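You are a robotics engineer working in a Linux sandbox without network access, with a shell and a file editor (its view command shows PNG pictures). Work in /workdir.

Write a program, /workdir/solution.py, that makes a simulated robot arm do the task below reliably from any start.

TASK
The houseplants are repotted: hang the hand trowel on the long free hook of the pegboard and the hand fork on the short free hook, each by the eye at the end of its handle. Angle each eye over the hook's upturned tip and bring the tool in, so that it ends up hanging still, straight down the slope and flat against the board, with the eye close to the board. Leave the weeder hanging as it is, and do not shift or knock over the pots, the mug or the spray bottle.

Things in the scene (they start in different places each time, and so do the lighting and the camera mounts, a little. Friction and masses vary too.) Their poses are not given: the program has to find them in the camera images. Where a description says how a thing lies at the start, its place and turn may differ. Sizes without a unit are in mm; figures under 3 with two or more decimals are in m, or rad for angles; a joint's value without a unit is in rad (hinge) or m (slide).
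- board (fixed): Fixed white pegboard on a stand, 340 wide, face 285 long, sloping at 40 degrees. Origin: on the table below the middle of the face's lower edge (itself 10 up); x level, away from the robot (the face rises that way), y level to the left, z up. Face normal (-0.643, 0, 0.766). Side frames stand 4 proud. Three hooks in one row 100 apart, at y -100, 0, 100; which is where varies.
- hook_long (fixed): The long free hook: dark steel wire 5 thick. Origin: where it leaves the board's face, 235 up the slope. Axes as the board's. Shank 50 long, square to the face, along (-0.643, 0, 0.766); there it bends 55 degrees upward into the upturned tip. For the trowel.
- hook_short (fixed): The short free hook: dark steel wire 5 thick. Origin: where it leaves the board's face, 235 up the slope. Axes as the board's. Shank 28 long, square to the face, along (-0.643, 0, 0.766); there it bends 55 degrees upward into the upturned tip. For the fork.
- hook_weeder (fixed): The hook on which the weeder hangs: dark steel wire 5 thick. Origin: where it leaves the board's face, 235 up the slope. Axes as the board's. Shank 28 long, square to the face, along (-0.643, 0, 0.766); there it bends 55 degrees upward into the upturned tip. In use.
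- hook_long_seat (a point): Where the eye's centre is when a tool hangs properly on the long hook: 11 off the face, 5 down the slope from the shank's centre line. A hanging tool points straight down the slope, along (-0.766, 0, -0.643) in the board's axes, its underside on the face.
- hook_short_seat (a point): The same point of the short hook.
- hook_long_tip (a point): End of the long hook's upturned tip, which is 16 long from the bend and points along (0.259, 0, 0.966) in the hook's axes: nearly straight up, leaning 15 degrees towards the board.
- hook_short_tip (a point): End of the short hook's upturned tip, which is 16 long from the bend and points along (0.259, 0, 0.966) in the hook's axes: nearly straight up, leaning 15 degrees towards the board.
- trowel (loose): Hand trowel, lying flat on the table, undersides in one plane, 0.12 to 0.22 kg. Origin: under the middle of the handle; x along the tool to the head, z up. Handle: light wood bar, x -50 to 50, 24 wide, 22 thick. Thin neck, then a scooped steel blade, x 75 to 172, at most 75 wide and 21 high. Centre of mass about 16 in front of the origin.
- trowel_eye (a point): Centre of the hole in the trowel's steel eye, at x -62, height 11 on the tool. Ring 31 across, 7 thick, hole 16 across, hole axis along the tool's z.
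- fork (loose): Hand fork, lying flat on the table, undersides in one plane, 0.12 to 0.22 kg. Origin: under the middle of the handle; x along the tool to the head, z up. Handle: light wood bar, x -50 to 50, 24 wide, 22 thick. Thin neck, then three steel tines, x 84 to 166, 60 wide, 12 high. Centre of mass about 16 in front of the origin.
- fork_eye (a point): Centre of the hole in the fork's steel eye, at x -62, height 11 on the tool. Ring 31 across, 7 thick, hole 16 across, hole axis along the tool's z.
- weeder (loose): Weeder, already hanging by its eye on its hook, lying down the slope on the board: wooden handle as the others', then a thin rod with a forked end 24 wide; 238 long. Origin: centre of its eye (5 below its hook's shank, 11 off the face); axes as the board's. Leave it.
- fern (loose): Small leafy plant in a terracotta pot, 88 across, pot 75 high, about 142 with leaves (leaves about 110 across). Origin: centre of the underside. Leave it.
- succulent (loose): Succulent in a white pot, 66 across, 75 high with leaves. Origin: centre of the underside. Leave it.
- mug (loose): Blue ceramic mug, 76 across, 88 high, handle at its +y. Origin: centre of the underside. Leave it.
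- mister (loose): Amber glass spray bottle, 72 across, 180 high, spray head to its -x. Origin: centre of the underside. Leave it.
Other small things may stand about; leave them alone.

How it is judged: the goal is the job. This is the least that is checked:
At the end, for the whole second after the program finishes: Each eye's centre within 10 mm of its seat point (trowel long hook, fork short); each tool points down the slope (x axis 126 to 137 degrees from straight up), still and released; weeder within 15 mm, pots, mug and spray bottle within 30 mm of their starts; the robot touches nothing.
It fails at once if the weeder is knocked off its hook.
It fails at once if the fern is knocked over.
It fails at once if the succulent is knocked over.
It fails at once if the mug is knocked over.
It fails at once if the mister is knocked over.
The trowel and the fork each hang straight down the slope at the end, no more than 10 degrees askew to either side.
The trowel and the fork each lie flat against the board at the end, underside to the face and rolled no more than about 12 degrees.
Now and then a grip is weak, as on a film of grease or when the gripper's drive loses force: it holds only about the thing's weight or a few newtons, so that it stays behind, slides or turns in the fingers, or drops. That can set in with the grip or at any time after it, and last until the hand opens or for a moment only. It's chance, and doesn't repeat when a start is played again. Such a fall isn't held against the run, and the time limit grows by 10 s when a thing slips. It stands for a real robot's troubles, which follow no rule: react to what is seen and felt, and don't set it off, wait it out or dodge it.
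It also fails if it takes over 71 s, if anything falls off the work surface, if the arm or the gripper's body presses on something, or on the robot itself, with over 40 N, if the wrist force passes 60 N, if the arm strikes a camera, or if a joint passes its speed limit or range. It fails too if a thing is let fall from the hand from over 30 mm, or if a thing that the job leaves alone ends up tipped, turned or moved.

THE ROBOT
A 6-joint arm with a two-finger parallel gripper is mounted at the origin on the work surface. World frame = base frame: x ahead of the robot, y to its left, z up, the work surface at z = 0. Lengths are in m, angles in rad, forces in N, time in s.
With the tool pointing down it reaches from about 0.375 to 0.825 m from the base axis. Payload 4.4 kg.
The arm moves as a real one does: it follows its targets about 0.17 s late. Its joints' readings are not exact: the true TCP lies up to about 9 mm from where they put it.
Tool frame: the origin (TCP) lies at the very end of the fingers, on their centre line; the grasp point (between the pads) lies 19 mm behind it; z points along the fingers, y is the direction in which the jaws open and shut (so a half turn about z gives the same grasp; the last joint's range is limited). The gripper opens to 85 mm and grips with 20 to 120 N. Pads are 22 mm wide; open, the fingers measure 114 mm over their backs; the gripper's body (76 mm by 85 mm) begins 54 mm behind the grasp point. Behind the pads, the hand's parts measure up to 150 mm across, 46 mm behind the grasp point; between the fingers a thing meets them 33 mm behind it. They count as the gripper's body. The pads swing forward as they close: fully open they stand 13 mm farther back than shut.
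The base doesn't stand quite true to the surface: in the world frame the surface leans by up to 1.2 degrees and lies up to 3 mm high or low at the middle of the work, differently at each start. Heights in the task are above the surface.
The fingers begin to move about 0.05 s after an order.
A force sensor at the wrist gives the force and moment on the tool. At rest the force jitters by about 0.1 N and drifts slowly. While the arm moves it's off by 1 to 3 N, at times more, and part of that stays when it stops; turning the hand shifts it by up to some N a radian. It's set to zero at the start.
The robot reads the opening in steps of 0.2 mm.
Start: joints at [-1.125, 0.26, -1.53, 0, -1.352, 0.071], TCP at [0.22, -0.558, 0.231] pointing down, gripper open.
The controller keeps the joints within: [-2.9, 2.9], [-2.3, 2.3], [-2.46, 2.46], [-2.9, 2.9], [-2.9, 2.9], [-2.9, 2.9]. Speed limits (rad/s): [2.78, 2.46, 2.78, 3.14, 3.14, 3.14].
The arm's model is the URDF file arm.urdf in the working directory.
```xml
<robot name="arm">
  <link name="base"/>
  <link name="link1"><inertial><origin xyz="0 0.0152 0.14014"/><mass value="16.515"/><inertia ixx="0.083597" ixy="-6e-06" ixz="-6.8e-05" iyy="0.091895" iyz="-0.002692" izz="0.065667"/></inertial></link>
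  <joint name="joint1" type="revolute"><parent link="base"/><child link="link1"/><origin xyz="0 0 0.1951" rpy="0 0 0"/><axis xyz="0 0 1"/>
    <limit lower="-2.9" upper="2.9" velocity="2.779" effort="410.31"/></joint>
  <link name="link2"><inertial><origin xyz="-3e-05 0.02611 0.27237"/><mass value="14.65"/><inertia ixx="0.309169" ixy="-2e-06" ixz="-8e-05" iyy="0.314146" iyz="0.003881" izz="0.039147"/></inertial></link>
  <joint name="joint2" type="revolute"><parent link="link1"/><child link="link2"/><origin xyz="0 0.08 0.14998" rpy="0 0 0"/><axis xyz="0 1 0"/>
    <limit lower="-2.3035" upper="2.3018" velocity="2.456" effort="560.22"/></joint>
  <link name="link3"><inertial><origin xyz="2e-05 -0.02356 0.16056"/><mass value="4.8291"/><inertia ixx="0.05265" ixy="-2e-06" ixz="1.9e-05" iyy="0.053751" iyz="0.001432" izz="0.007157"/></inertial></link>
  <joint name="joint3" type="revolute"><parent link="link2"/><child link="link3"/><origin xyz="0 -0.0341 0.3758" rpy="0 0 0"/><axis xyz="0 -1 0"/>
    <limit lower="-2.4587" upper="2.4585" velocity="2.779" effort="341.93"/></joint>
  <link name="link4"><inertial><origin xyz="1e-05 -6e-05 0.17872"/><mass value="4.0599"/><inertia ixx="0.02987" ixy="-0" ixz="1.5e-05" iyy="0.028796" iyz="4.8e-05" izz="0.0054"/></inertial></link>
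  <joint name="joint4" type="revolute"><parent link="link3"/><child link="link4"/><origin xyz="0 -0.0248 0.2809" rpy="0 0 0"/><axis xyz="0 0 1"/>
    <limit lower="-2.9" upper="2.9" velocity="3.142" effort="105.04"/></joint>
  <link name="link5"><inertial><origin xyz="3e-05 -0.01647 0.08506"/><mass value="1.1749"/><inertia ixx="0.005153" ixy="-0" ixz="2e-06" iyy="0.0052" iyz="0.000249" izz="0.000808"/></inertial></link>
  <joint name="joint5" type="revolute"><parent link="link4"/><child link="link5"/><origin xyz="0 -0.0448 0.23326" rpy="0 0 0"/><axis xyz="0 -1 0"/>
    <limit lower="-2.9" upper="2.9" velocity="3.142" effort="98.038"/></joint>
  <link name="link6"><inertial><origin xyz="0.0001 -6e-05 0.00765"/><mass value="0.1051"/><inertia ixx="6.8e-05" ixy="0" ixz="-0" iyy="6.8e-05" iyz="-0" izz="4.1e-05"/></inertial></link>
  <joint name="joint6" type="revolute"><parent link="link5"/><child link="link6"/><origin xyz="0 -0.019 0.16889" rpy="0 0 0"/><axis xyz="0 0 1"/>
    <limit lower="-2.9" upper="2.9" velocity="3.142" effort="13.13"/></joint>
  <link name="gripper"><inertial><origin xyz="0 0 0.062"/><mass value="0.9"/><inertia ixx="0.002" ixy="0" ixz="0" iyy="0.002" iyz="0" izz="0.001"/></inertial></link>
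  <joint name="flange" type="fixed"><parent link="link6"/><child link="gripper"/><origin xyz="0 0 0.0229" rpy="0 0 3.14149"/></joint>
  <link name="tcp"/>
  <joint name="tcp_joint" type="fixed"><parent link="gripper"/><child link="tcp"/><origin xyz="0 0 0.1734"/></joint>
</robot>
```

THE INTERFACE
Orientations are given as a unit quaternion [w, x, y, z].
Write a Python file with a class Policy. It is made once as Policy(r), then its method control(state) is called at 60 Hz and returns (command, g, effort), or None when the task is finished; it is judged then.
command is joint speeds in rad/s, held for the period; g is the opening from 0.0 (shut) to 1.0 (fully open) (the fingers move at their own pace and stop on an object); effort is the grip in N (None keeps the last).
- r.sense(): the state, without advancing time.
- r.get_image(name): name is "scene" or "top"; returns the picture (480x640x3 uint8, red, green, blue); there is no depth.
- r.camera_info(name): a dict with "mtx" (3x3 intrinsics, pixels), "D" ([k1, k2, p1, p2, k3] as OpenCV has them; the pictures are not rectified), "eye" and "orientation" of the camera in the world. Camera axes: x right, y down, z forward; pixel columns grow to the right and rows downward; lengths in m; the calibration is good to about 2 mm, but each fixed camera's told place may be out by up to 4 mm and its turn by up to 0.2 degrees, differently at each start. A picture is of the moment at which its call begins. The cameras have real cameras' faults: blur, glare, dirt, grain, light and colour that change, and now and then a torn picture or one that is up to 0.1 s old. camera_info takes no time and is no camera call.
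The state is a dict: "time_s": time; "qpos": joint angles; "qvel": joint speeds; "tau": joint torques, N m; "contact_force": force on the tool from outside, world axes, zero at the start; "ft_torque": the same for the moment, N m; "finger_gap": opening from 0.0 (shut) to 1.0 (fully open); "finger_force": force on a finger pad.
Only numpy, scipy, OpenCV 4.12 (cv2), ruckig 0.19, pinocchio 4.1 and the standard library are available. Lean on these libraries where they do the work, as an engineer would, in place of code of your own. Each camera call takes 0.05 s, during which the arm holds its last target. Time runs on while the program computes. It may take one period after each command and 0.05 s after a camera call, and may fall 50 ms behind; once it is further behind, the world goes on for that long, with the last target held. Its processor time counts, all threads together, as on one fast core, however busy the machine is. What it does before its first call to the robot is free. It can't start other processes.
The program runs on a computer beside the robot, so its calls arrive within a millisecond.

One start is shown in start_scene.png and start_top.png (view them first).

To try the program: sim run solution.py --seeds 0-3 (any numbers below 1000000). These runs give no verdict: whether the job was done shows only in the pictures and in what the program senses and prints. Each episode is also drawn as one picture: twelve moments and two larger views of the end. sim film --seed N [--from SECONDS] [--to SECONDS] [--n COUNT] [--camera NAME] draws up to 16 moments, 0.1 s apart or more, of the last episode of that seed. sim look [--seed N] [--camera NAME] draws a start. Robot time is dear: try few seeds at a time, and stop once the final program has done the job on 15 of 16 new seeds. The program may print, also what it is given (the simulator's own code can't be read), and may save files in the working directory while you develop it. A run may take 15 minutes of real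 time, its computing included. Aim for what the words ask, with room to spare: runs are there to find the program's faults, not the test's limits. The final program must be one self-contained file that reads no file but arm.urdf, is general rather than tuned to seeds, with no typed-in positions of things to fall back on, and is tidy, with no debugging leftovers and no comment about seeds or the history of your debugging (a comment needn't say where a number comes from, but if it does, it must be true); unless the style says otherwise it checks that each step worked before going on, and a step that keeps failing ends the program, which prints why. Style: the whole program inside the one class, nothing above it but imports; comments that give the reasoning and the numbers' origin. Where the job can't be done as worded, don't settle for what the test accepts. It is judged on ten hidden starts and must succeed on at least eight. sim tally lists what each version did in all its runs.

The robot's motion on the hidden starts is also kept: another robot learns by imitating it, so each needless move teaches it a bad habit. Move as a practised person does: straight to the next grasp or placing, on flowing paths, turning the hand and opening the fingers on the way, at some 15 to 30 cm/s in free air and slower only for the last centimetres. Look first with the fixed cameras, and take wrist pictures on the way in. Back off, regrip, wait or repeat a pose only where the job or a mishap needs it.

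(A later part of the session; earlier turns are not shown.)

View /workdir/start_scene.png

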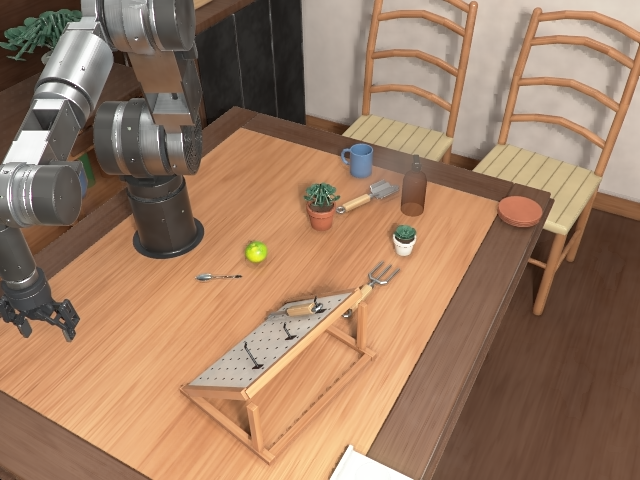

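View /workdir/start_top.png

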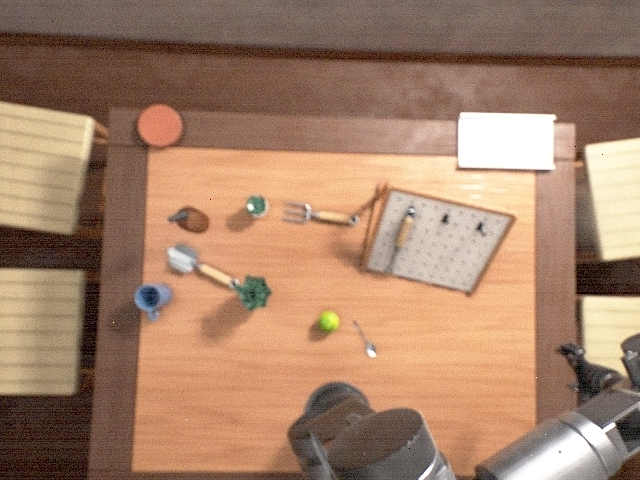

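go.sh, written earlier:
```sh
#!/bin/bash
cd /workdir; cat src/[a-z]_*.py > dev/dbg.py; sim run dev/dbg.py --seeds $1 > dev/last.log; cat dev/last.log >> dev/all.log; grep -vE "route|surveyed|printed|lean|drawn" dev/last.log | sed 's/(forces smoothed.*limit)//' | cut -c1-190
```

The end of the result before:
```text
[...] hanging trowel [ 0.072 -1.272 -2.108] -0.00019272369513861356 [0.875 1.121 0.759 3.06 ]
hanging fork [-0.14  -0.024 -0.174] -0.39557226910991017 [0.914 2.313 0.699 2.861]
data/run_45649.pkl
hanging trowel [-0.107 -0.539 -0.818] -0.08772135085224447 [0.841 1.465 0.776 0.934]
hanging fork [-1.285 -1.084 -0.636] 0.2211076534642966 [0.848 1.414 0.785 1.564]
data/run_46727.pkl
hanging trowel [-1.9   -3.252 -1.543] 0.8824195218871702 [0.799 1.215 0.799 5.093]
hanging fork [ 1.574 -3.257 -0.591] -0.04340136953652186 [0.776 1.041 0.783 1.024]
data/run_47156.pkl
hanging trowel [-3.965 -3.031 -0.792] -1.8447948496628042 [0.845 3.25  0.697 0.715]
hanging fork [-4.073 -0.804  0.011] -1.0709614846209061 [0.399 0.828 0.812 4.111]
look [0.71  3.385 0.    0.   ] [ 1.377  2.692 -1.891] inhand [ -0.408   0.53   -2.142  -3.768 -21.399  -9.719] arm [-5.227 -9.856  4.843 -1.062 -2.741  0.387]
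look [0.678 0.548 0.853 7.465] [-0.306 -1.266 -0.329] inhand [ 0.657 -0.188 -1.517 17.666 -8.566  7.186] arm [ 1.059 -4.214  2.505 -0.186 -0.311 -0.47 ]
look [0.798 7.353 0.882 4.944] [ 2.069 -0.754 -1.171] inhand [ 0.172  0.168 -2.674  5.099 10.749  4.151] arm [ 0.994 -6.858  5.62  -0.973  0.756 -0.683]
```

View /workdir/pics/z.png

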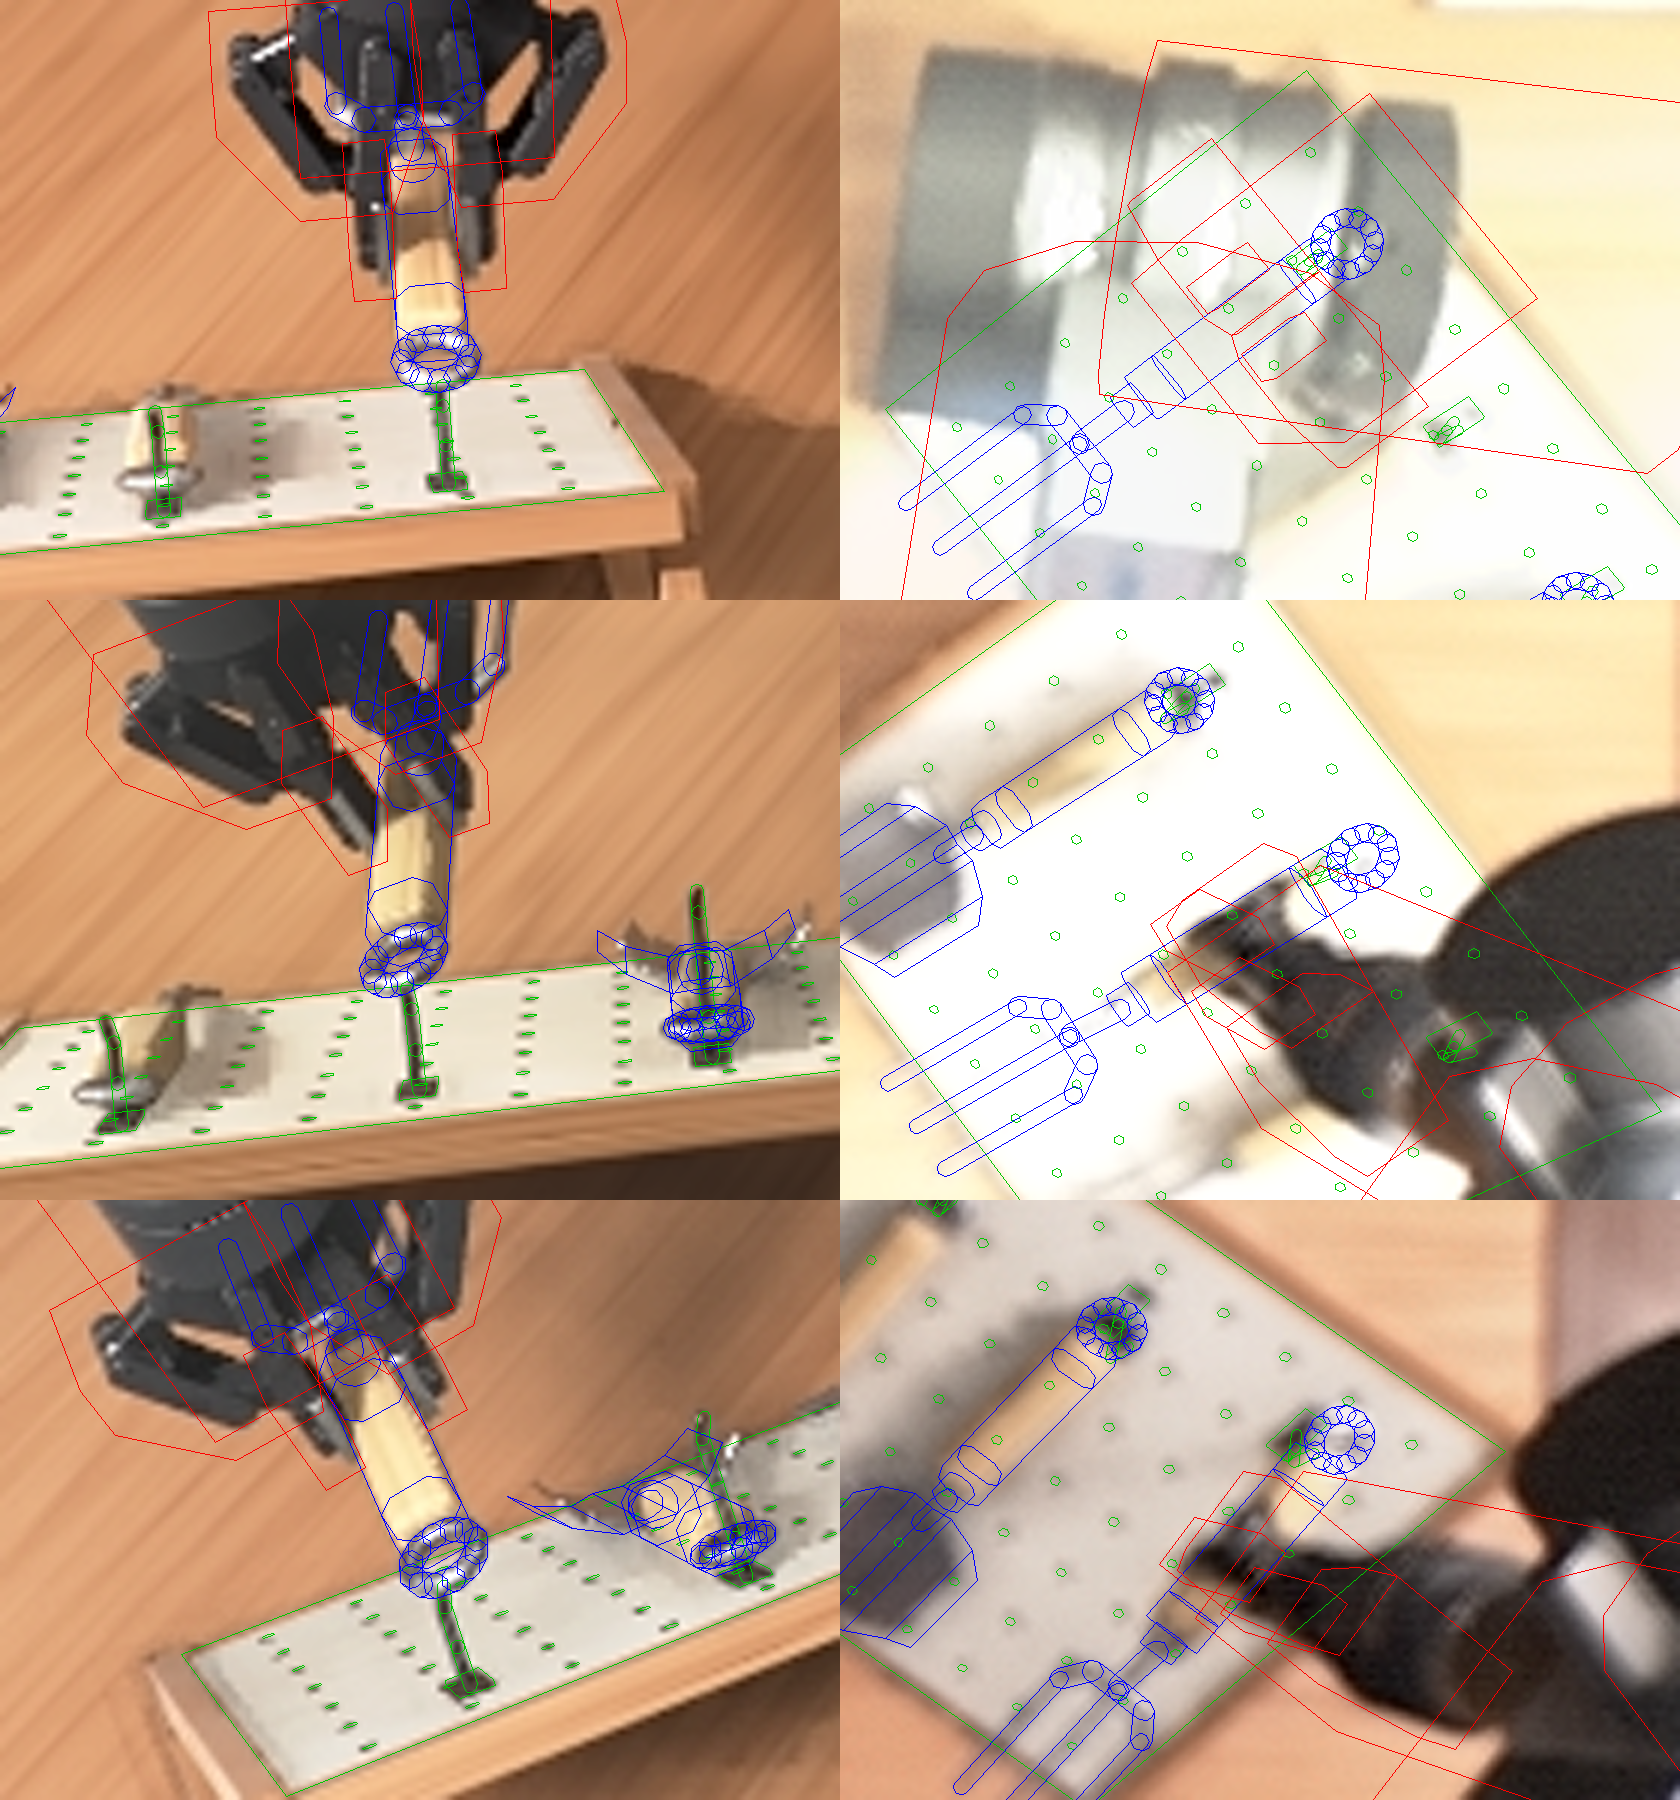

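```bash
cd /workdir; ls . src dev; wc -l src/*; cat src/a_head.py src/b_geom.py src/c_vision.py
```

```bash
cd /workdir; cat src/d_motion.py src/e_plan.py
```

```bash
cd /workdir; cat src/f_job.py src/z_dbg.py dev/go.sh dev/kv.py
```

```text
.:
arm.urdf
data
dev
pics
src
start_scene.png
start_top.png

dev:
all.log
b.py
cache.py
cal.py
cap.log
cap.py
chan.py
cl.py
common.py
dbg.py
exp.py
f.py
fin.py
go.sh
hv.py
id.py
id2.py
ins.py
kv.py
last.log
lg.py
mont.py
off.py
pl.py
plan.py
plan2.py
t.py
z.py
zz.py

src:
a_head.py
b_geom.py
c_vision.py
d_motion.py
e_plan.py
f_job.py
z_dbg.py
   86 src/a_head.py
  144 src/b_geom.py
  469 src/c_vision.py
  115 src/d_motion.py
  338 src/e_plan.py
  376 src/f_job.py
   31 src/z_dbg.py
 1559 total
import itertools

import cv2
import numpy as np
import pinocchio as pin
import ruckig
from scipy.spatial.transform import Rotation


class Policy:
    """Hangs the trowel and the fork on the pegboard.

    The eye clears the wire by only 5.5 mm, less than the errors of the arm (9 mm) and of either
    camera (4 mm and 0.2 degrees). So one Kalman filter holds all those errors together with the
    poses of the table, the board and the tools. It is fed by fitting drawn models to the pictures
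    and by touch. The last picture shows the eye just above the tip, where the errors cancel, and
    the wrist's force sensor guides the rest.

    The job is written as generators that yield one command per control period.
    Lengths are in m, except in the shape models, which are in mm like the task's description.
    """

    DT = 1 / 60
    CAMERAS = ("scene", "top")
    HOOK_OF = {"trowel": "long", "fork": "short"}

    # From the task's description.
    SLOPE = np.radians(40)
    SHANK = {"long": 50, "short": 28, "weeder": 28}
    EYE = np.array([-0.062, 0.0, 0.011])
    # Radius and height of the things to keep clear of (fern: its leaves; mug: without handle).
    BYSTANDERS = {"fern": (0.055, 0.142), "succulent": (0.033, 0.075),
                  "mug": (0.038, 0.088), "mister": (0.036, 0.180)}

    # The filter's state. Six numbers are a shift and a rotation vector. The table has a height
    # and two leans, the board has x, y and yaw on the table, and the arm has its joints' offsets.
    STATE = {"scene": slice(0, 6), "top": slice(6, 12), "table": slice(12, 15),
             "board": slice(15, 18), "arm": slice(18, 24),
             "trowel": slice(24, 30), "fork": slice(30, 36)}

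    # Blur of each camera in pixels, measured by fitting the models to sample pictures.
    BLUR = {"scene": 1.1, "top": 1.8}

    class Failure(Exception):
        """A step that cannot be done; the message says why."""

    class Mishap(Exception):
        """A step that went wrong but is worth another try."""

    def __init__(self, r):
        cv2.setNumThreads(1)
        self.r = r
        self.arm = pin.buildModelFromUrdf("arm.urdf")
        self.arm_data = self.arm.createData()
        self.tcp = self.arm.getFrameId("tcp")
        self.shapes = {name: self.tool_shape(name) for name in self.HOOK_OF}
        self.templates = {name: self.tool_templates(name) for name in self.HOOK_OF}

        # Standard deviations: about half of the bounds that the task gives.
        sigma = np.zeros(36)
        sigma[self.STATE["scene"]] = sigma[self.STATE["top"]] = [0.002] * 3 + [0.0012] * 3
        sigma[self.STATE["table"]] = [0.002, 0.01, 0.01]
        sigma[self.STATE["arm"]] = 0.004
        self.x, self.P = np.zeros(36), np.diag(sigma ** 2)
        # The offsets that the filter finds on average: this arm stands some 8 mm higher than it reads.
        self.x[self.STATE["arm"]] = (-0.0017, -0.006, 0.0045, 0, 0, 0)
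        self.anchor = {}       # tool: (the frame it rests in, its nominal pose in that frame)
        self.bystanders = {}   # name: (x, y)
        self.hook_y = {}       # hook: y on the board in mm
        self.hung = set()
        self.propped = set()   # fallen tools that do not lie flat on a surface

        self.info = {name: r.camera_info(name) for name in self.CAMERAS}
        self.state = r.sense()
        self.target = np.array(self.state["qpos"])
        self.speed, self.opening, self.effort = np.zeros(6), 1.0, 20.0
        self.steps = self.job()

    def control(self, state):
        self.state = state
        try:
            return next(self.steps, None)
        except self.Failure as reason:
            print(f"Stopped at {state['time_s']:.1f} s: {reason}")
            return None

    # ---------------------------------------------------------------- frames and the filter

    @staticmethod
    def pose(xyz=(0, 0, 0), yaw=0.0, pitch=0.0, roll=0.0):
        T = np.eye(4)
        T[:3, :3] = pin.rpy.rpyToMatrix(float(roll), float(pitch), float(yaw))
        T[:3, 3] = xyz
        return T

    @staticmethod
    def nudge(six):
        T = np.eye(4)
        T[:3, :3] = pin.exp3(np.array(six[3:], float))
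        T[:3, 3] = six[:3]
        return T

    @staticmethod
    def difference(A, B):
        """The six numbers d for which A @ nudge(d) is B."""
        return np.r_[(B[:3, 3] - A[:3, 3]) @ A[:3, :3], pin.log3(A[:3, :3].T @ B[:3, :3])]

    @staticmethod
    def apply(T, points):
        return np.asarray(points) @ T[:3, :3].T + T[:3, 3]

    def frame(self, name, x=None, q=None):
        """World pose of a thing for the filter's state x and the joint readings q.

        "face" is the board's face in the axes of a hanging tool: origin at the middle hook's
        root, x down the slope, z off the face.
        """
        x = self.x if x is None else x
        if name == "hand":
            q = self.state["qpos"] if q is None else q
            pin.framesForwardKinematics(self.arm, self.arm_data, q + x[self.STATE["arm"]])
            return self.arm_data.oMf[self.tcp].homogeneous
        if name == "face":
            root = (0.235 * np.cos(self.SLOPE), 0, 0.010 + 0.235 * np.sin(self.SLOPE))
            return self.frame("board", x) @ self.pose(root, np.pi, self.SLOPE)
        v = x[self.STATE[name]]
        if name == "table":
            # The surface's height is bounded at the middle of the work, some 0.55 m out.
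            return self.pose((0, 0, v[0] + 0.55 * v[1]), 0, v[1], v[2])
        if name == "board":
            return self.frame("table", x) @ self.pose((v[0], v[1], 0), v[2])
        if name in self.CAMERAS:
            info = self.info[name]
            return pin.XYZQUATToSE3(np.r_[info["eye"], np.roll(info["orientation"], -1)]
                                    ).homogeneous @ self.nudge(v)
        parent, nominal = self.anchor[name]
        return self.frame(parent, x, q) @ nominal @ self.nudge(v)

    def linearise(self, function):
        """Value and Jacobian of a function of the filter's state."""
        value = np.atleast_1d(function(self.x))
        steps = 1e-5 * np.eye(len(self.x))
        return value, np.array([(function(self.x + s) - value) / 1e-5 for s in steps]).T

    def reset(self, name, value, sigma):
        """Forget what is known of one thing and start again from a guess."""
        part = self.STATE[name]
        self.x[part] = value
        self.P[part, :] = self.P[:, part] = 0
        self.P[part, part] = np.diag(np.square(sigma))

    def observe(self, miss, sigma):
        """Kalman update with the knowledge that miss(x) is zero to within sigma."""
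        value, H = self.linearise(miss)
        gain = self.P @ H.T @ np.linalg.inv(H @ self.P @ H.T + np.diag(np.square(sigma)))
        self.x = self.x - gain @ value
        self.P = self.P - gain @ H @ self.P

    # ---------------------------------------------------------------- shape models
    # A shape is a list of convex pieces (paint, corner points in mm). A paint is one of four
    # layers of the drawing; the layers' colours are left to the fit. Sizes that the task does not
    # give were measured in sample pictures.

    @staticmethod
    def rod(a, b, radius):
        ball = np.array([p for p in itertools.product((-1, 0, 1), repeat=3) if any(p)], float)
        ball *= radius / np.linalg.norm(ball, axis=1, keepdims=True)
        return np.vstack([ball + a, ball + b])

    @staticmethod
    def box(xs, ys, zs):
        return np.array(list(itertools.product(xs, ys, zs)), float)

    @staticmethod
    def drum(radius, heights):
        turn = np.linspace(0, 2 * np.pi, 12, endpoint=False)
        return np.array([(radius * np.cos(a), radius * np.sin(a), z) for z in heights for a in turn])

    def tool_shape(self, name):
        """Paints: 0 wood, 1 the eye, 2 the other steel."""
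        G = self.G
        ring = self.drum(11.8, [11]) + (-62, 0, 0)
        shape = [(1, self.rod(a, b, G['ring'])) for a, b in zip(ring, np.roll(ring, 1, axis=0))]
        for xs in ((-50, -35), (-35, 35), (35, 50)):
            shape.append((0, np.vstack([self.box(xs, (-12, 12), (G['bev'], 22-G['bev'])),
                                        self.box(xs, (G['bev']-12, 12-G['bev']), (0, 22))])))
        shape.append((2, self.drum(G['fr'], (50, G['fx']))[:, ::-1] + (0, 0, 11)))
        shape.append((2, self.rod((60, 0, 11), (82, 0, G['nz']), G['nr'])))
        for s in (-1, 1):
            if name == "trowel":
                ribs = [[(75, 0, 1), (172, 0, 1)],
                        [(G['a0'], s * G['ay'], G['az']), (G['a1'], s * G['ay'], G['az'])],
                        [(G['b0'], s * G['by'], G['bz']), (G['b1'], s * G['by'], G['bz'])],
                        [(G['c0'], s * G['cy'], G['cz']), (G['c1'], s * G['cy'], G['cz'])]]
                shape += [(2, np.array(a + b, float)) for a, b in zip(ribs, ribs[1:])]
            elif name == "fork":
                bends = [(G['x0'], 0, G['z0']), (G['x0'], s * G['y0'], G['z0']), (G['x1'], s * G['y1'], G['z1']), (G['x2'], s * G['y1'], G['z2'])]
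                shape += [(2, self.rod(a, b, t)) for a, b, t in zip(bends, bends[1:], (G['t0'],G['t0'],G['t1']))]
        if name == "fork":
            shape.append((2, self.rod((G['x0'], 0, G['z0']), (G['x2'], 0, G['z2']), G['t1'])))
        if name == "weeder":
            shape.append((2, self.rod((82, 0, 6), (158, 0, 4), 4)))
        return shape

    def hook_line(self, hook, y):
        """Root, bend and tip of a hook's centre line, in mm in the face's frame."""
        bend = np.array([0, y, self.SHANK[hook]])
        return np.array([(0, y, 0), bend,
                         bend + 16 * np.array([-np.sin(np.radians(55)), 0, np.cos(np.radians(55))])])

    def board_shape(self, hook_y):
        """In the face's frame. Paints: 0 the face, 1 hooks, 2 peg holes, 3 the weeder's handle.

        Pieces with paint -1 are wood like the table and only hide what is behind them.
        """
        G = self.G
        shape = [(0, self.box((G['top'], G['bot']), (-G['w'], G['w']), [0]))]
        shape += [(2, self.drum(G['hr'], [G['hz']])[::2] + (G['h0'] + G['hp'] * row, G['hq'] * column, 0))
                  for row in range(7) for column in range(-4, 5)]
        shape += [(-1, self.box((-50, 235), (s * G['w'], s * 182), (0, G['fz']))) for s in (-1, 1)]
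        shape += [(1, self.box((G['p0'], G['p1']), (y - G['pw'], y + G['pw']), (0, G['pz']))) for y in hook_y.values()]
        raised = []
        for hook, y in hook_y.items():
            root, bend, tip = self.hook_line(hook, y)
            raised += [(1, self.rod(root + (0, 0, 14), bend, G['wr'])), (1, self.rod(bend, tip, G['wr']))]
            shape.append((1, self.rod(root, root + (0, 0, 14), G['wr'])))
        weeder = [(3 if paint == 0 else 4, points + (67, hook_y["weeder"], 0))
                  for paint, points in self.tool_shape("weeder")]
        return shape + weeder[::-1] + raised

    # ---------------------------------------------------------------- pictures

    def picture(self, camera, count=3):
        """Log colours of the median of a few frames, which drops a torn one and some grain."""
        frames = [self.r.get_image(camera).astype(np.float32) for _ in range(count)]
        level = np.mean([f[::8, ::8].mean() for f in frames])
        a, b, c = [f * np.float32(level / f[::8, ::8].mean()) for f in frames]
        median = np.maximum(np.minimum(a, b), np.minimum(np.maximum(a, b), c))
        return cv2.log(median + 8)

    def colours(self, picture):
        """Maps of how each pixel differs from its surroundings, mostly the orange table.

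        "grey" is log(blue / red), scaled to 0 on the table and 1 on steel; shadows leave it alone.
        "green" is the part of log(green / red) that greyness does not explain.
        """
        smooth = cv2.GaussianBlur(picture, (0, 0), 0.7)
        raw = np.dstack([smooth[..., 2] - smooth[..., 0], smooth[..., 1] - smooth[..., 0],
                         (smooth[..., 1] - 4.5) / 3])
        small = np.clip(cv2.resize(raw, None, fx=0.5, fy=0.5, interpolation=cv2.INTER_AREA)
                        * 120 + 160.5, 0, 255).astype(np.uint8)
        around = cv2.resize((cv2.medianBlur(small, 31).astype(np.float32) - 160) / 120,
                            raw.shape[1::-1])
        excess, scale = raw - around, np.maximum(-around[..., 0], 0.25)
        return {"grey": excess[..., 0] / scale,
                "green": (excess[..., 1] - 0.5 * excess[..., 0]) / scale,
                "dark": -3 * excess[..., 2]}

    def pixels(self, camera, points):
        """Where points given in the camera's frame appear."""
        K, k1 = self.info[camera]["mtx"], self.info[camera]["D"][0]
        u, v = points[..., 0] / points[..., 2], points[..., 1] / points[..., 2]
        stretch = 1 + k1 * (u * u + v * v)   # the other distortion terms are zero for both cameras
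        return np.stack([K[0, 0] * u * stretch + K[0, 2], K[1, 1] * v * stretch + K[1, 2]], -1)

    def sample(self, camera, image, points):
        """The image's values at an (n, m, 3) array of world points."""
        view = np.linalg.inv(self.frame(camera)).astype(np.float32)
        at = self.pixels(camera, self.apply(view, points.astype(np.float32))).astype(np.float32)
        return cv2.remap(image, at, None, cv2.INTER_LINEAR, borderMode=cv2.BORDER_REPLICATE)

    def draw(self, camera, shape, T, window, by_depth=True, fine=4):
        """Coverage of each paint in a window (left, top, width, height); T: pose in the camera."""
        left, top, width, height = window
        points = self.apply(T, np.vstack([p for _, p in shape]) / 1000)
        at = ((self.pixels(camera, points) - (left, top) + 0.5) * fine - 0.5) * 16
        at = np.round(at).astype(np.int32)
        ends = np.cumsum([0] + [len(p) for _, p in shape])
        depth = np.add.reduceat(points[:, 2], ends[:-1]) / np.diff(ends)
        paints = 1 + max(paint for paint, _ in shape)
        labels = np.zeros((height * fine, width * fine), np.uint8)
        for i in np.argsort(-depth) if by_depth else range(len(shape)):
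            cv2.fillConvexPoly(labels, cv2.convexHull(at[ends[i]:ends[i + 1]]), shape[i][0] + 1,
                               shift=4)
        return np.dstack([cv2.resize(cv2.compare(labels, paint + 1, cv2.CMP_EQ), (width, height),
                                     interpolation=cv2.INTER_AREA)
                          for paint in range(paints)]).astype(np.float32) / 255

    def cover(self, camera, world_shape, window, margin):
< truncated lines 346-506 >
...round = self.box(*[np.linspace(-1, 1, 7)] * 3) * (1, 1, 5)
        for margin in (0.018, 0.010, 0.005):
            places = place + margin * around
            scores = contrast(places, margin, 10)
            place = places[scores.argmax()]
        if scores.max() < 0.1:
            raise self.Failure("the pegboard is not to be seen")
        self.reset("board", place, (0.01, 0.01, 0.03))

        # The face alone gives the pose well enough to compare the six orders of the hooks.
        layouts = [dict(zip(self.SHANK, ys)) for ys in itertools.permutations((-100, 0, 100))]
        before = self.x.copy(), self.P.copy()
        bare = [piece for piece in self.board_shape(layouts[0])[:69]]
        for camera in self.CAMERAS[::-1]:
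            self.fit(camera, pictures[camera], "face", bare)
        scores = [sum(self.likeness(c, pictures[c], self.board_shape(layout)) for c in self.CAMERAS)
                  for layout in layouts]
        self.hook_y = layouts[np.argmax(scores)]
        self.dbg_scores = scores #DBG
        guess = self.x[self.STATE["board"]].copy()
        self.x, self.P = before
        self.reset("board", guess, (0.01, 0.01, 0.03))
        quality = []
        for camera in self.CAMERAS[::-1]:
            quality.append((self.fit(camera, pictures[camera], "face", self.board_shape(self.hook_y)) or [0])[0])
            self.log('board', camera, pictures[camera], self.board_shape(self.hook_y), False) #DBG
        if max(quality) < self.FIT_GOOD:
            raise self.Failure("the pegboard's picture does not match its model")

    def likeness(self, camera, picture, shape):
        """Minus the log of what is left of the board's picture after taking the drawing away."""
        T = np.linalg.inv(self.frame(camera)) @ self.frame("face")
        at = self.pixels(camera, self.apply(T, self.box((-30, 130), (-125, 125), (0, 60)) / 1000))
        left, top, width, height = window = cv2.boundingRect(np.clip(at, 0, (639, 479)).astype(np.int32))
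        paints = cv2.GaussianBlur(self.draw(camera, shape, T, window, False), (0, 0), self.BLUR[camera] / 2)
        both = np.dstack([picture[top:top + height, left:left + width], paints])
        both = cv2.GaussianBlur(both, (0, 0), 0.8) - cv2.GaussianBlur(both, (0, 0), 3)
        both = both.reshape(width * height, -1)
        return -np.log(np.linalg.lstsq(both[:, 3:], both[:, :3], rcond=None)[1].sum())

    def table_grid(self, pitch, height):
        """World points over the part of the table that the arm can reach."""
        xs, ys = np.arange(0.1, 0.95, pitch), np.arange(-0.75, 0.75, pitch)
        return self.apply(self.frame("table"), np.dstack(np.broadcast_arrays(xs[:, None], ys, height)))

    def find_bystanders(self, maps):
        """Each is where most of its skin has its colour in both pictures."""
        def colour(name, m):
            if name == "mug":
                return 2 * (m["grey"] - 1.0)
            if name == "mister":
                return np.minimum(4 * m["dark"], 2 - 4 * m["grey"])
            return np.minimum(4 * m["green"], 3 * m["grey"])

        # Radius and heights of the coloured part: the leaves, or the body.
        skins = {"fern": (0.042, (0.10, 0.125)), "succulent": (0.022, (0.058, 0.068)),
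                 "mug": (0.034, (0.01, 0.08)), "mister": (0.032, (0.01, 0.11))}
        grid = self.table_grid(0.015, 0).reshape(-1, 3)
        grid = grid[np.hypot(grid[:, 0], grid[:, 1]) > 0.3]
        for name, (radius, heights) in skins.items():
            images = {c: np.clip(colour(name, maps[c]), 0, 1) for c in self.CAMERAS}
            skin, places = self.drum(radius, heights), grid
            for other, (x, y) in self.bystanders.items():
                apart = np.hypot(places[:, 0] - x, places[:, 1] - y)
                places = places[apart > radius + self.BYSTANDERS[other][0]]
            for _ in range(2):
                a, b = [self.sample(c, images[c], places[:, None] + skin).mean(1) for c in self.CAMERAS]
                scores = (a + 0.2) * b   # the board can hide a pot from the scene camera
                best = places[scores.argmax()]
                places = best + self.box(*[np.arange(-0.014, 0.015, 0.002)] * 2, [0])
            self.bystanders[name] = best[:2]
            if name == "mug":   # its handle is the blue that sticks out, as far as 66 mm
                turns = np.exp(1j * np.radians(np.arange(0, 360, 10)))[:, None] * (0.052, 0.06)
                spots = best + np.dstack([turns.real, turns.imag, np.full(turns.shape, 0.06)])
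                body, blue = [1000 * (self.drum(0.038, (0, 0.088)) + best)], 0
                for c, image in images.items():
                    beside = ~self.cover(c, body, (0, 0, *image.shape[::-1]), 1)
                    blue += self.sample(c, beside * np.clip(maps[c]["grey"], 0, 2), spots).sum(1)
                self.mug_handle = np.angle(turns[blue.argmax(), 0])

    def tool_templates(self, name):
        """The tool's greyness from above at 6 mm a pixel, every 6 degrees, centred on x = 48."""
        image = np.zeros((330, 330), np.float32)
        for paint, points in self.shapes[name]:
            outline = cv2.convexHull(np.round(points[:, 1::-1] + (165, 117)).astype(np.int32))
            cv2.fillConvexPoly(image, outline, 1.0 if paint else 0.3)
        image = cv2.GaussianBlur(image, (0, 0), 3.5)
        area = cv2.dilate((image > 0.1).astype(np.float32), np.ones((31, 31)))
        turned = []
        for degrees in range(0, 360, 6):
            M = cv2.getRotationMatrix2D((165, 165), degrees, 1 / 6)
            M[:, 2] += 27 - 165
            template, mask = [cv2.warpAffine(i, M, (55, 55)) for i in (image, area)]
            template = mask * (template - np.average(template, weights=mask))
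            turned.append((np.radians(degrees), template / np.linalg.norm(template), mask))
        return turned

    def hulls_of(self, name):
        tool = self.frame(name)
        return [1000 * self.apply(tool, points / 1000) for _, points in self.shapes[name]]

    def best_fit(self, name, guesses, pictures, hidden, backdrop=None):
        """Fit a tool in both pictures from each guess (frame, pose, sigmas) and keep the best.

        Returns its quality in the better picture. If that is poor nothing is kept.
        """
        before = self.x, self.P, self.anchor
        best = (0.0, 0.0, before)
        for parent, nominal, sigma in guesses:
            self.x, self.P = before[0].copy(), before[1].copy()
            self.anchor = {**before[2], name: (parent, nominal)}
            self.reset(name, 0, sigma)
            fits = []
            for camera in self.CAMERAS[::-1]:
                fits.append(self.fit(camera, pictures[camera], name, self.shapes[name], hidden,
                                     backdrop and backdrop[camera]))
                self.log(name, camera, pictures[camera], self.shapes[name], True) #DBG
            quality = [fit[0] for fit in fits if fit] or [0]
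            self.dbg_fits = fits #DBG
            if max(quality) > self.FIT_GOOD and np.mean(quality) > best[0]:
                best = (np.mean(quality), max(quality), (self.x, self.P, self.anchor))
        self.x, self.P, self.anchor = best[2]
        self.dbg_mean = best[0] #DBG
        return best[1]

    LYING = (0.008, 0.008, 0.0003, 0.003, 0.003, 0.06)   # doubt about a guess at a tool lying flat

    def find_on_table(self, name, pictures, top_map, hidden):
        """Search the top picture with the tool's templates, then fit it in both views."""
        grid = self.table_grid(0.006, 0.011)
        grey = np.clip(top_map["grey"], -0.2, 1)
        grey[(top_map["green"] > 0.3) | self.cover("top", hidden, (0, 0, *grey.shape[::-1]), 0)] = 0
        plan = self.sample("top", grey, grid)
        padded = np.pad(plan, 27)
        best = (0.4, None)
        for yaw, template, mask in self.templates[name]:
            response = cv2.filter2D(plan, -1, template, borderType=cv2.BORDER_CONSTANT)
            for _ in range(3):   # the strongest responses, judged by normalised correlation
                i, j = np.unravel_index(response.argmax(), response.shape)
                patch = padded[i:i + 55, j:j + 55]
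                spread = np.sqrt(np.sum(mask * (patch - np.average(patch, weights=mask)) ** 2))
                score = response[i, j] / (spread + 0.3)
                if score > best[0]:
                    best = (score, self.pose((*grid[i, j, :2], 0), yaw) @ self.pose((-0.048, 0, 0)))
                response[max(i - 12, 0):i + 13, max(j - 12, 0):j + 13] = 0
        self.dbg_match = best[0] #DBG
        if best[1] is None:
            return 0.0
        return self.best_fit(name, [("table", best[1], self.LYING)], pictures, hidden)

    def resting_poses(self, places):
        """Poses in the table's frame of a tool whose ends rest on the table or the board.

        places: rows of x and y of the handle's middle, and yaw.
        """
        to_board = np.linalg.inv(self.frame("board")) @ self.frame("table")

        def ground(xy):
            x, y, _ = self.apply(to_board, np.c_[xy, np.zeros(len(xy))]).T
            return np.where((x > -0.012) & (x < 0.22) & (abs(y) < 0.18), 0.01 + x * np.tan(self.SLOPE), 0)

        xy, yaw, pitch = places[:, :2], places[:, 2], np.zeros(len(places))
        ahead, aside = np.c_[np.cos(yaw), np.sin(yaw)], np.c_[-np.sin(yaw), np.cos(yaw)]
        for _ in range(3):
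            run = ahead * np.cos(pitch)[:, None]
            butt, head = ground(xy - 0.05 * run), ground(xy + 0.16 * run)
            pitch = np.arctan2(butt - head, 0.21 * np.cos(pitch))
        rise = ground(xy + 0.13 * run + 0.025 * aside) - ground(xy + 0.13 * run - 0.025 * aside)
        roll = np.arctan(np.clip(rise / 0.05, -0.85, 0.85) * np.cos(pitch))
        poses = np.tile(np.eye(4), (len(places), 1, 1))
        poses[:, :3, :3] = Rotation.from_euler("ZYX", np.c_[yaw, pitch, roll]).as_matrix()
        poses[:, :3, 3] = np.c_[xy, butt - 0.05 * np.sin(pitch)]
        return poses

    def find_fallen(self, name, pictures, arm):
        """Find a dropped tool where the pictures have changed, be it on the table or the board."""
        change = {}
        for c, picture in pictures.items():
            d = picture - self.backdrop[c]
            d = np.dstack([4 * (d[..., 2] - d[..., 0]), 2 * d[..., 1]])
            clear = np.float32(~self.cover(c, arm, (0, 0, *d.shape[1::-1]), 3))[..., None]
            around = cv2.blur(d * clear, (41, 41)) / (cv2.blur(clear, (41, 41))[..., None] + 1e-3)
            change[c] = np.minimum(np.linalg.norm((cv2.blur(d, (3, 3)) - around) * clear, axis=2), 1)

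        def changed(poses, points):
            world = (self.frame("table") @ poses)[:, :3] @ np.c_[points, np.ones(len(points))].T
            return sum(self.sample(c, change[c], world.transpose(0, 2, 1)).mean(1) for c in change)

        body = self.tool_balls(name)[:, :3]
        beside = np.array([(x, s * y, 11) for s in (-1, 1) for x, y in (
            (-95, 10), (-62, 30), (-25, 27), (15, 27), (55, 27), (100, 54), (145, 54), (190, 15))]) / 1000
        cells = self.table_grid(0.008, 0).reshape(-1, 3) * (1, 1, 0)
        lit = changed(self.resting_poses(cells), body[3:6]) + changed(self.resting_poses(cells + (0, 0, np.pi / 2)), body[3:6])
        cells = cells[np.argsort(-lit)[:600]]
        poses = self.resting_poses(np.vstack([cells + (0, 0, a) for a in np.radians(np.arange(0, 360, 7.5))]))
        scores = changed(poses, body) - changed(poses, beside)
        guesses = []
        for _ in range(3):
            best = poses[scores.argmax()]
            guesses.append(("table", best, (0.008, 0.008, 0.008, 0.15, 0.1, 0.1)))
            scores[np.abs(poses - best).max((1, 2), where=np.arange(4) == 0, initial=0) < 0.3] = -1
        hidden = arm + self.scenery()[1:]
        if self.best_fit(name, guesses, pictures, hidden, self.backdrop) < 0.55:
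            return False
        found = np.linalg.inv(self.frame("table")) @ self.frame(name)
        self.note('fallen', found[:3, 3], pin.rpy.matrixToRpy(found[:3, :3]), self.dbg_mean) #DBG
        if abs(found[2, 3]) > 0.009 or found[2, 2] < 0.98 or abs(found[2, 0]) > 0.07:
            self.propped.add(name)
            return True
        flat = self.pose((*found[:2, 3], 0), np.arctan2(found[1, 0], found[0, 0]))
        guesses = [("table", flat, self.LYING), ("table", flat @ self.pose((0, 0, 0.022), roll=np.pi), self.LYING)]
        for g in guesses: #DBG
            keep = self.x, self.P, self.anchor; self.best_fit(name, [g], pictures, hidden, self.backdrop); self.note('  side', self.dbg_mean); self.x, self.P, self.anchor = keep #DBG
        self.best_fit(name, guesses, pictures, hidden, self.backdrop)
        return True

    def find_hanging(self, name, pictures, arm):
        """The angle by which a tool hangs askew, or None if it is not seen on its hook."""
        before = self.x, self.P, self.anchor
        seat, face = self.seat_pose(name), self.frame("face")
        y = self.hook_y[self.HOOK_OF[name]]
        neighbours = [1000 * self.apply(face, self.box((-10, 130), (other - 14, other + 14), (0, 22)) / 1000)
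                      for other in self.hook_y.values() if other != y]
        for turns in ((0,), (-0.2, 0.2, -0.4, 0.4)):
            guesses = [("face", seat @ self.pose(self.EYE, turn) @ self.pose(-self.EYE), self.HANGING)
                       for turn in turns]
            quality = self.best_fit(name, guesses, pictures, arm + neighbours, self.bare)
            if quality > 0.5:
                tool = np.linalg.inv(self.frame("face") @ seat) @ self.frame(name)
                off = np.linalg.norm(self.apply(tool, self.EYE) - self.EYE)
                self.note('hanging', name, 1000 * (self.apply(tool, self.EYE) - self.EYE), np.degrees(pin.rpy.matrixToRpy(tool[:3, :3]))[2], np.array([f or (0, 0) for f in self.dbg_fits]).ravel()) #DBG
                if off < 0.014:
                    return abs(np.arctan2(tool[1, 0], tool[0, 0]))
            self.x, self.P, self.anchor = before
        return None

    def survey(self):
        pictures = {c: self.picture(c) for c in self.CAMERAS}
        self.backdrop = self.bare = pictures
        maps = {c: self.colours(p) for c, p in pictures.items()}
        self.find_board(pictures)
        self.find_bystanders(maps)
        hidden = self.scenery()
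        for name in self.HOOK_OF:   # the trowel first, since its blade also fills the fork's template
            if not self.find_on_table(name, pictures, maps["top"], hidden):
                raise self.Failure(f"the {name} is not to be seen on the table")
            hidden += self.hulls_of(name)

    G = dict(ring=4,bev=5,fr=8.4,fx=61,nz=6,nr=5,a0=74,a1=165,ay=11,az=0.5,b0=77,b1=149,by=28,bz=9,c0=84,c1=139,cy=38,cz=18,x0=84.4,y0=16.5,z0=8,x1=96,y1=26,z1=7.5,x2=163,z2=3,t0=4.7,t1=3.5,top=-50,bot=236,w=171,hr=2.5,hz=0,h0=-27.5,hp=39.4,hq=35,fz=4,p0=-12.5,p1=12.5,pw=6,pz=2,wr=2.3)
    def log(self,*a): pass #DBG
```

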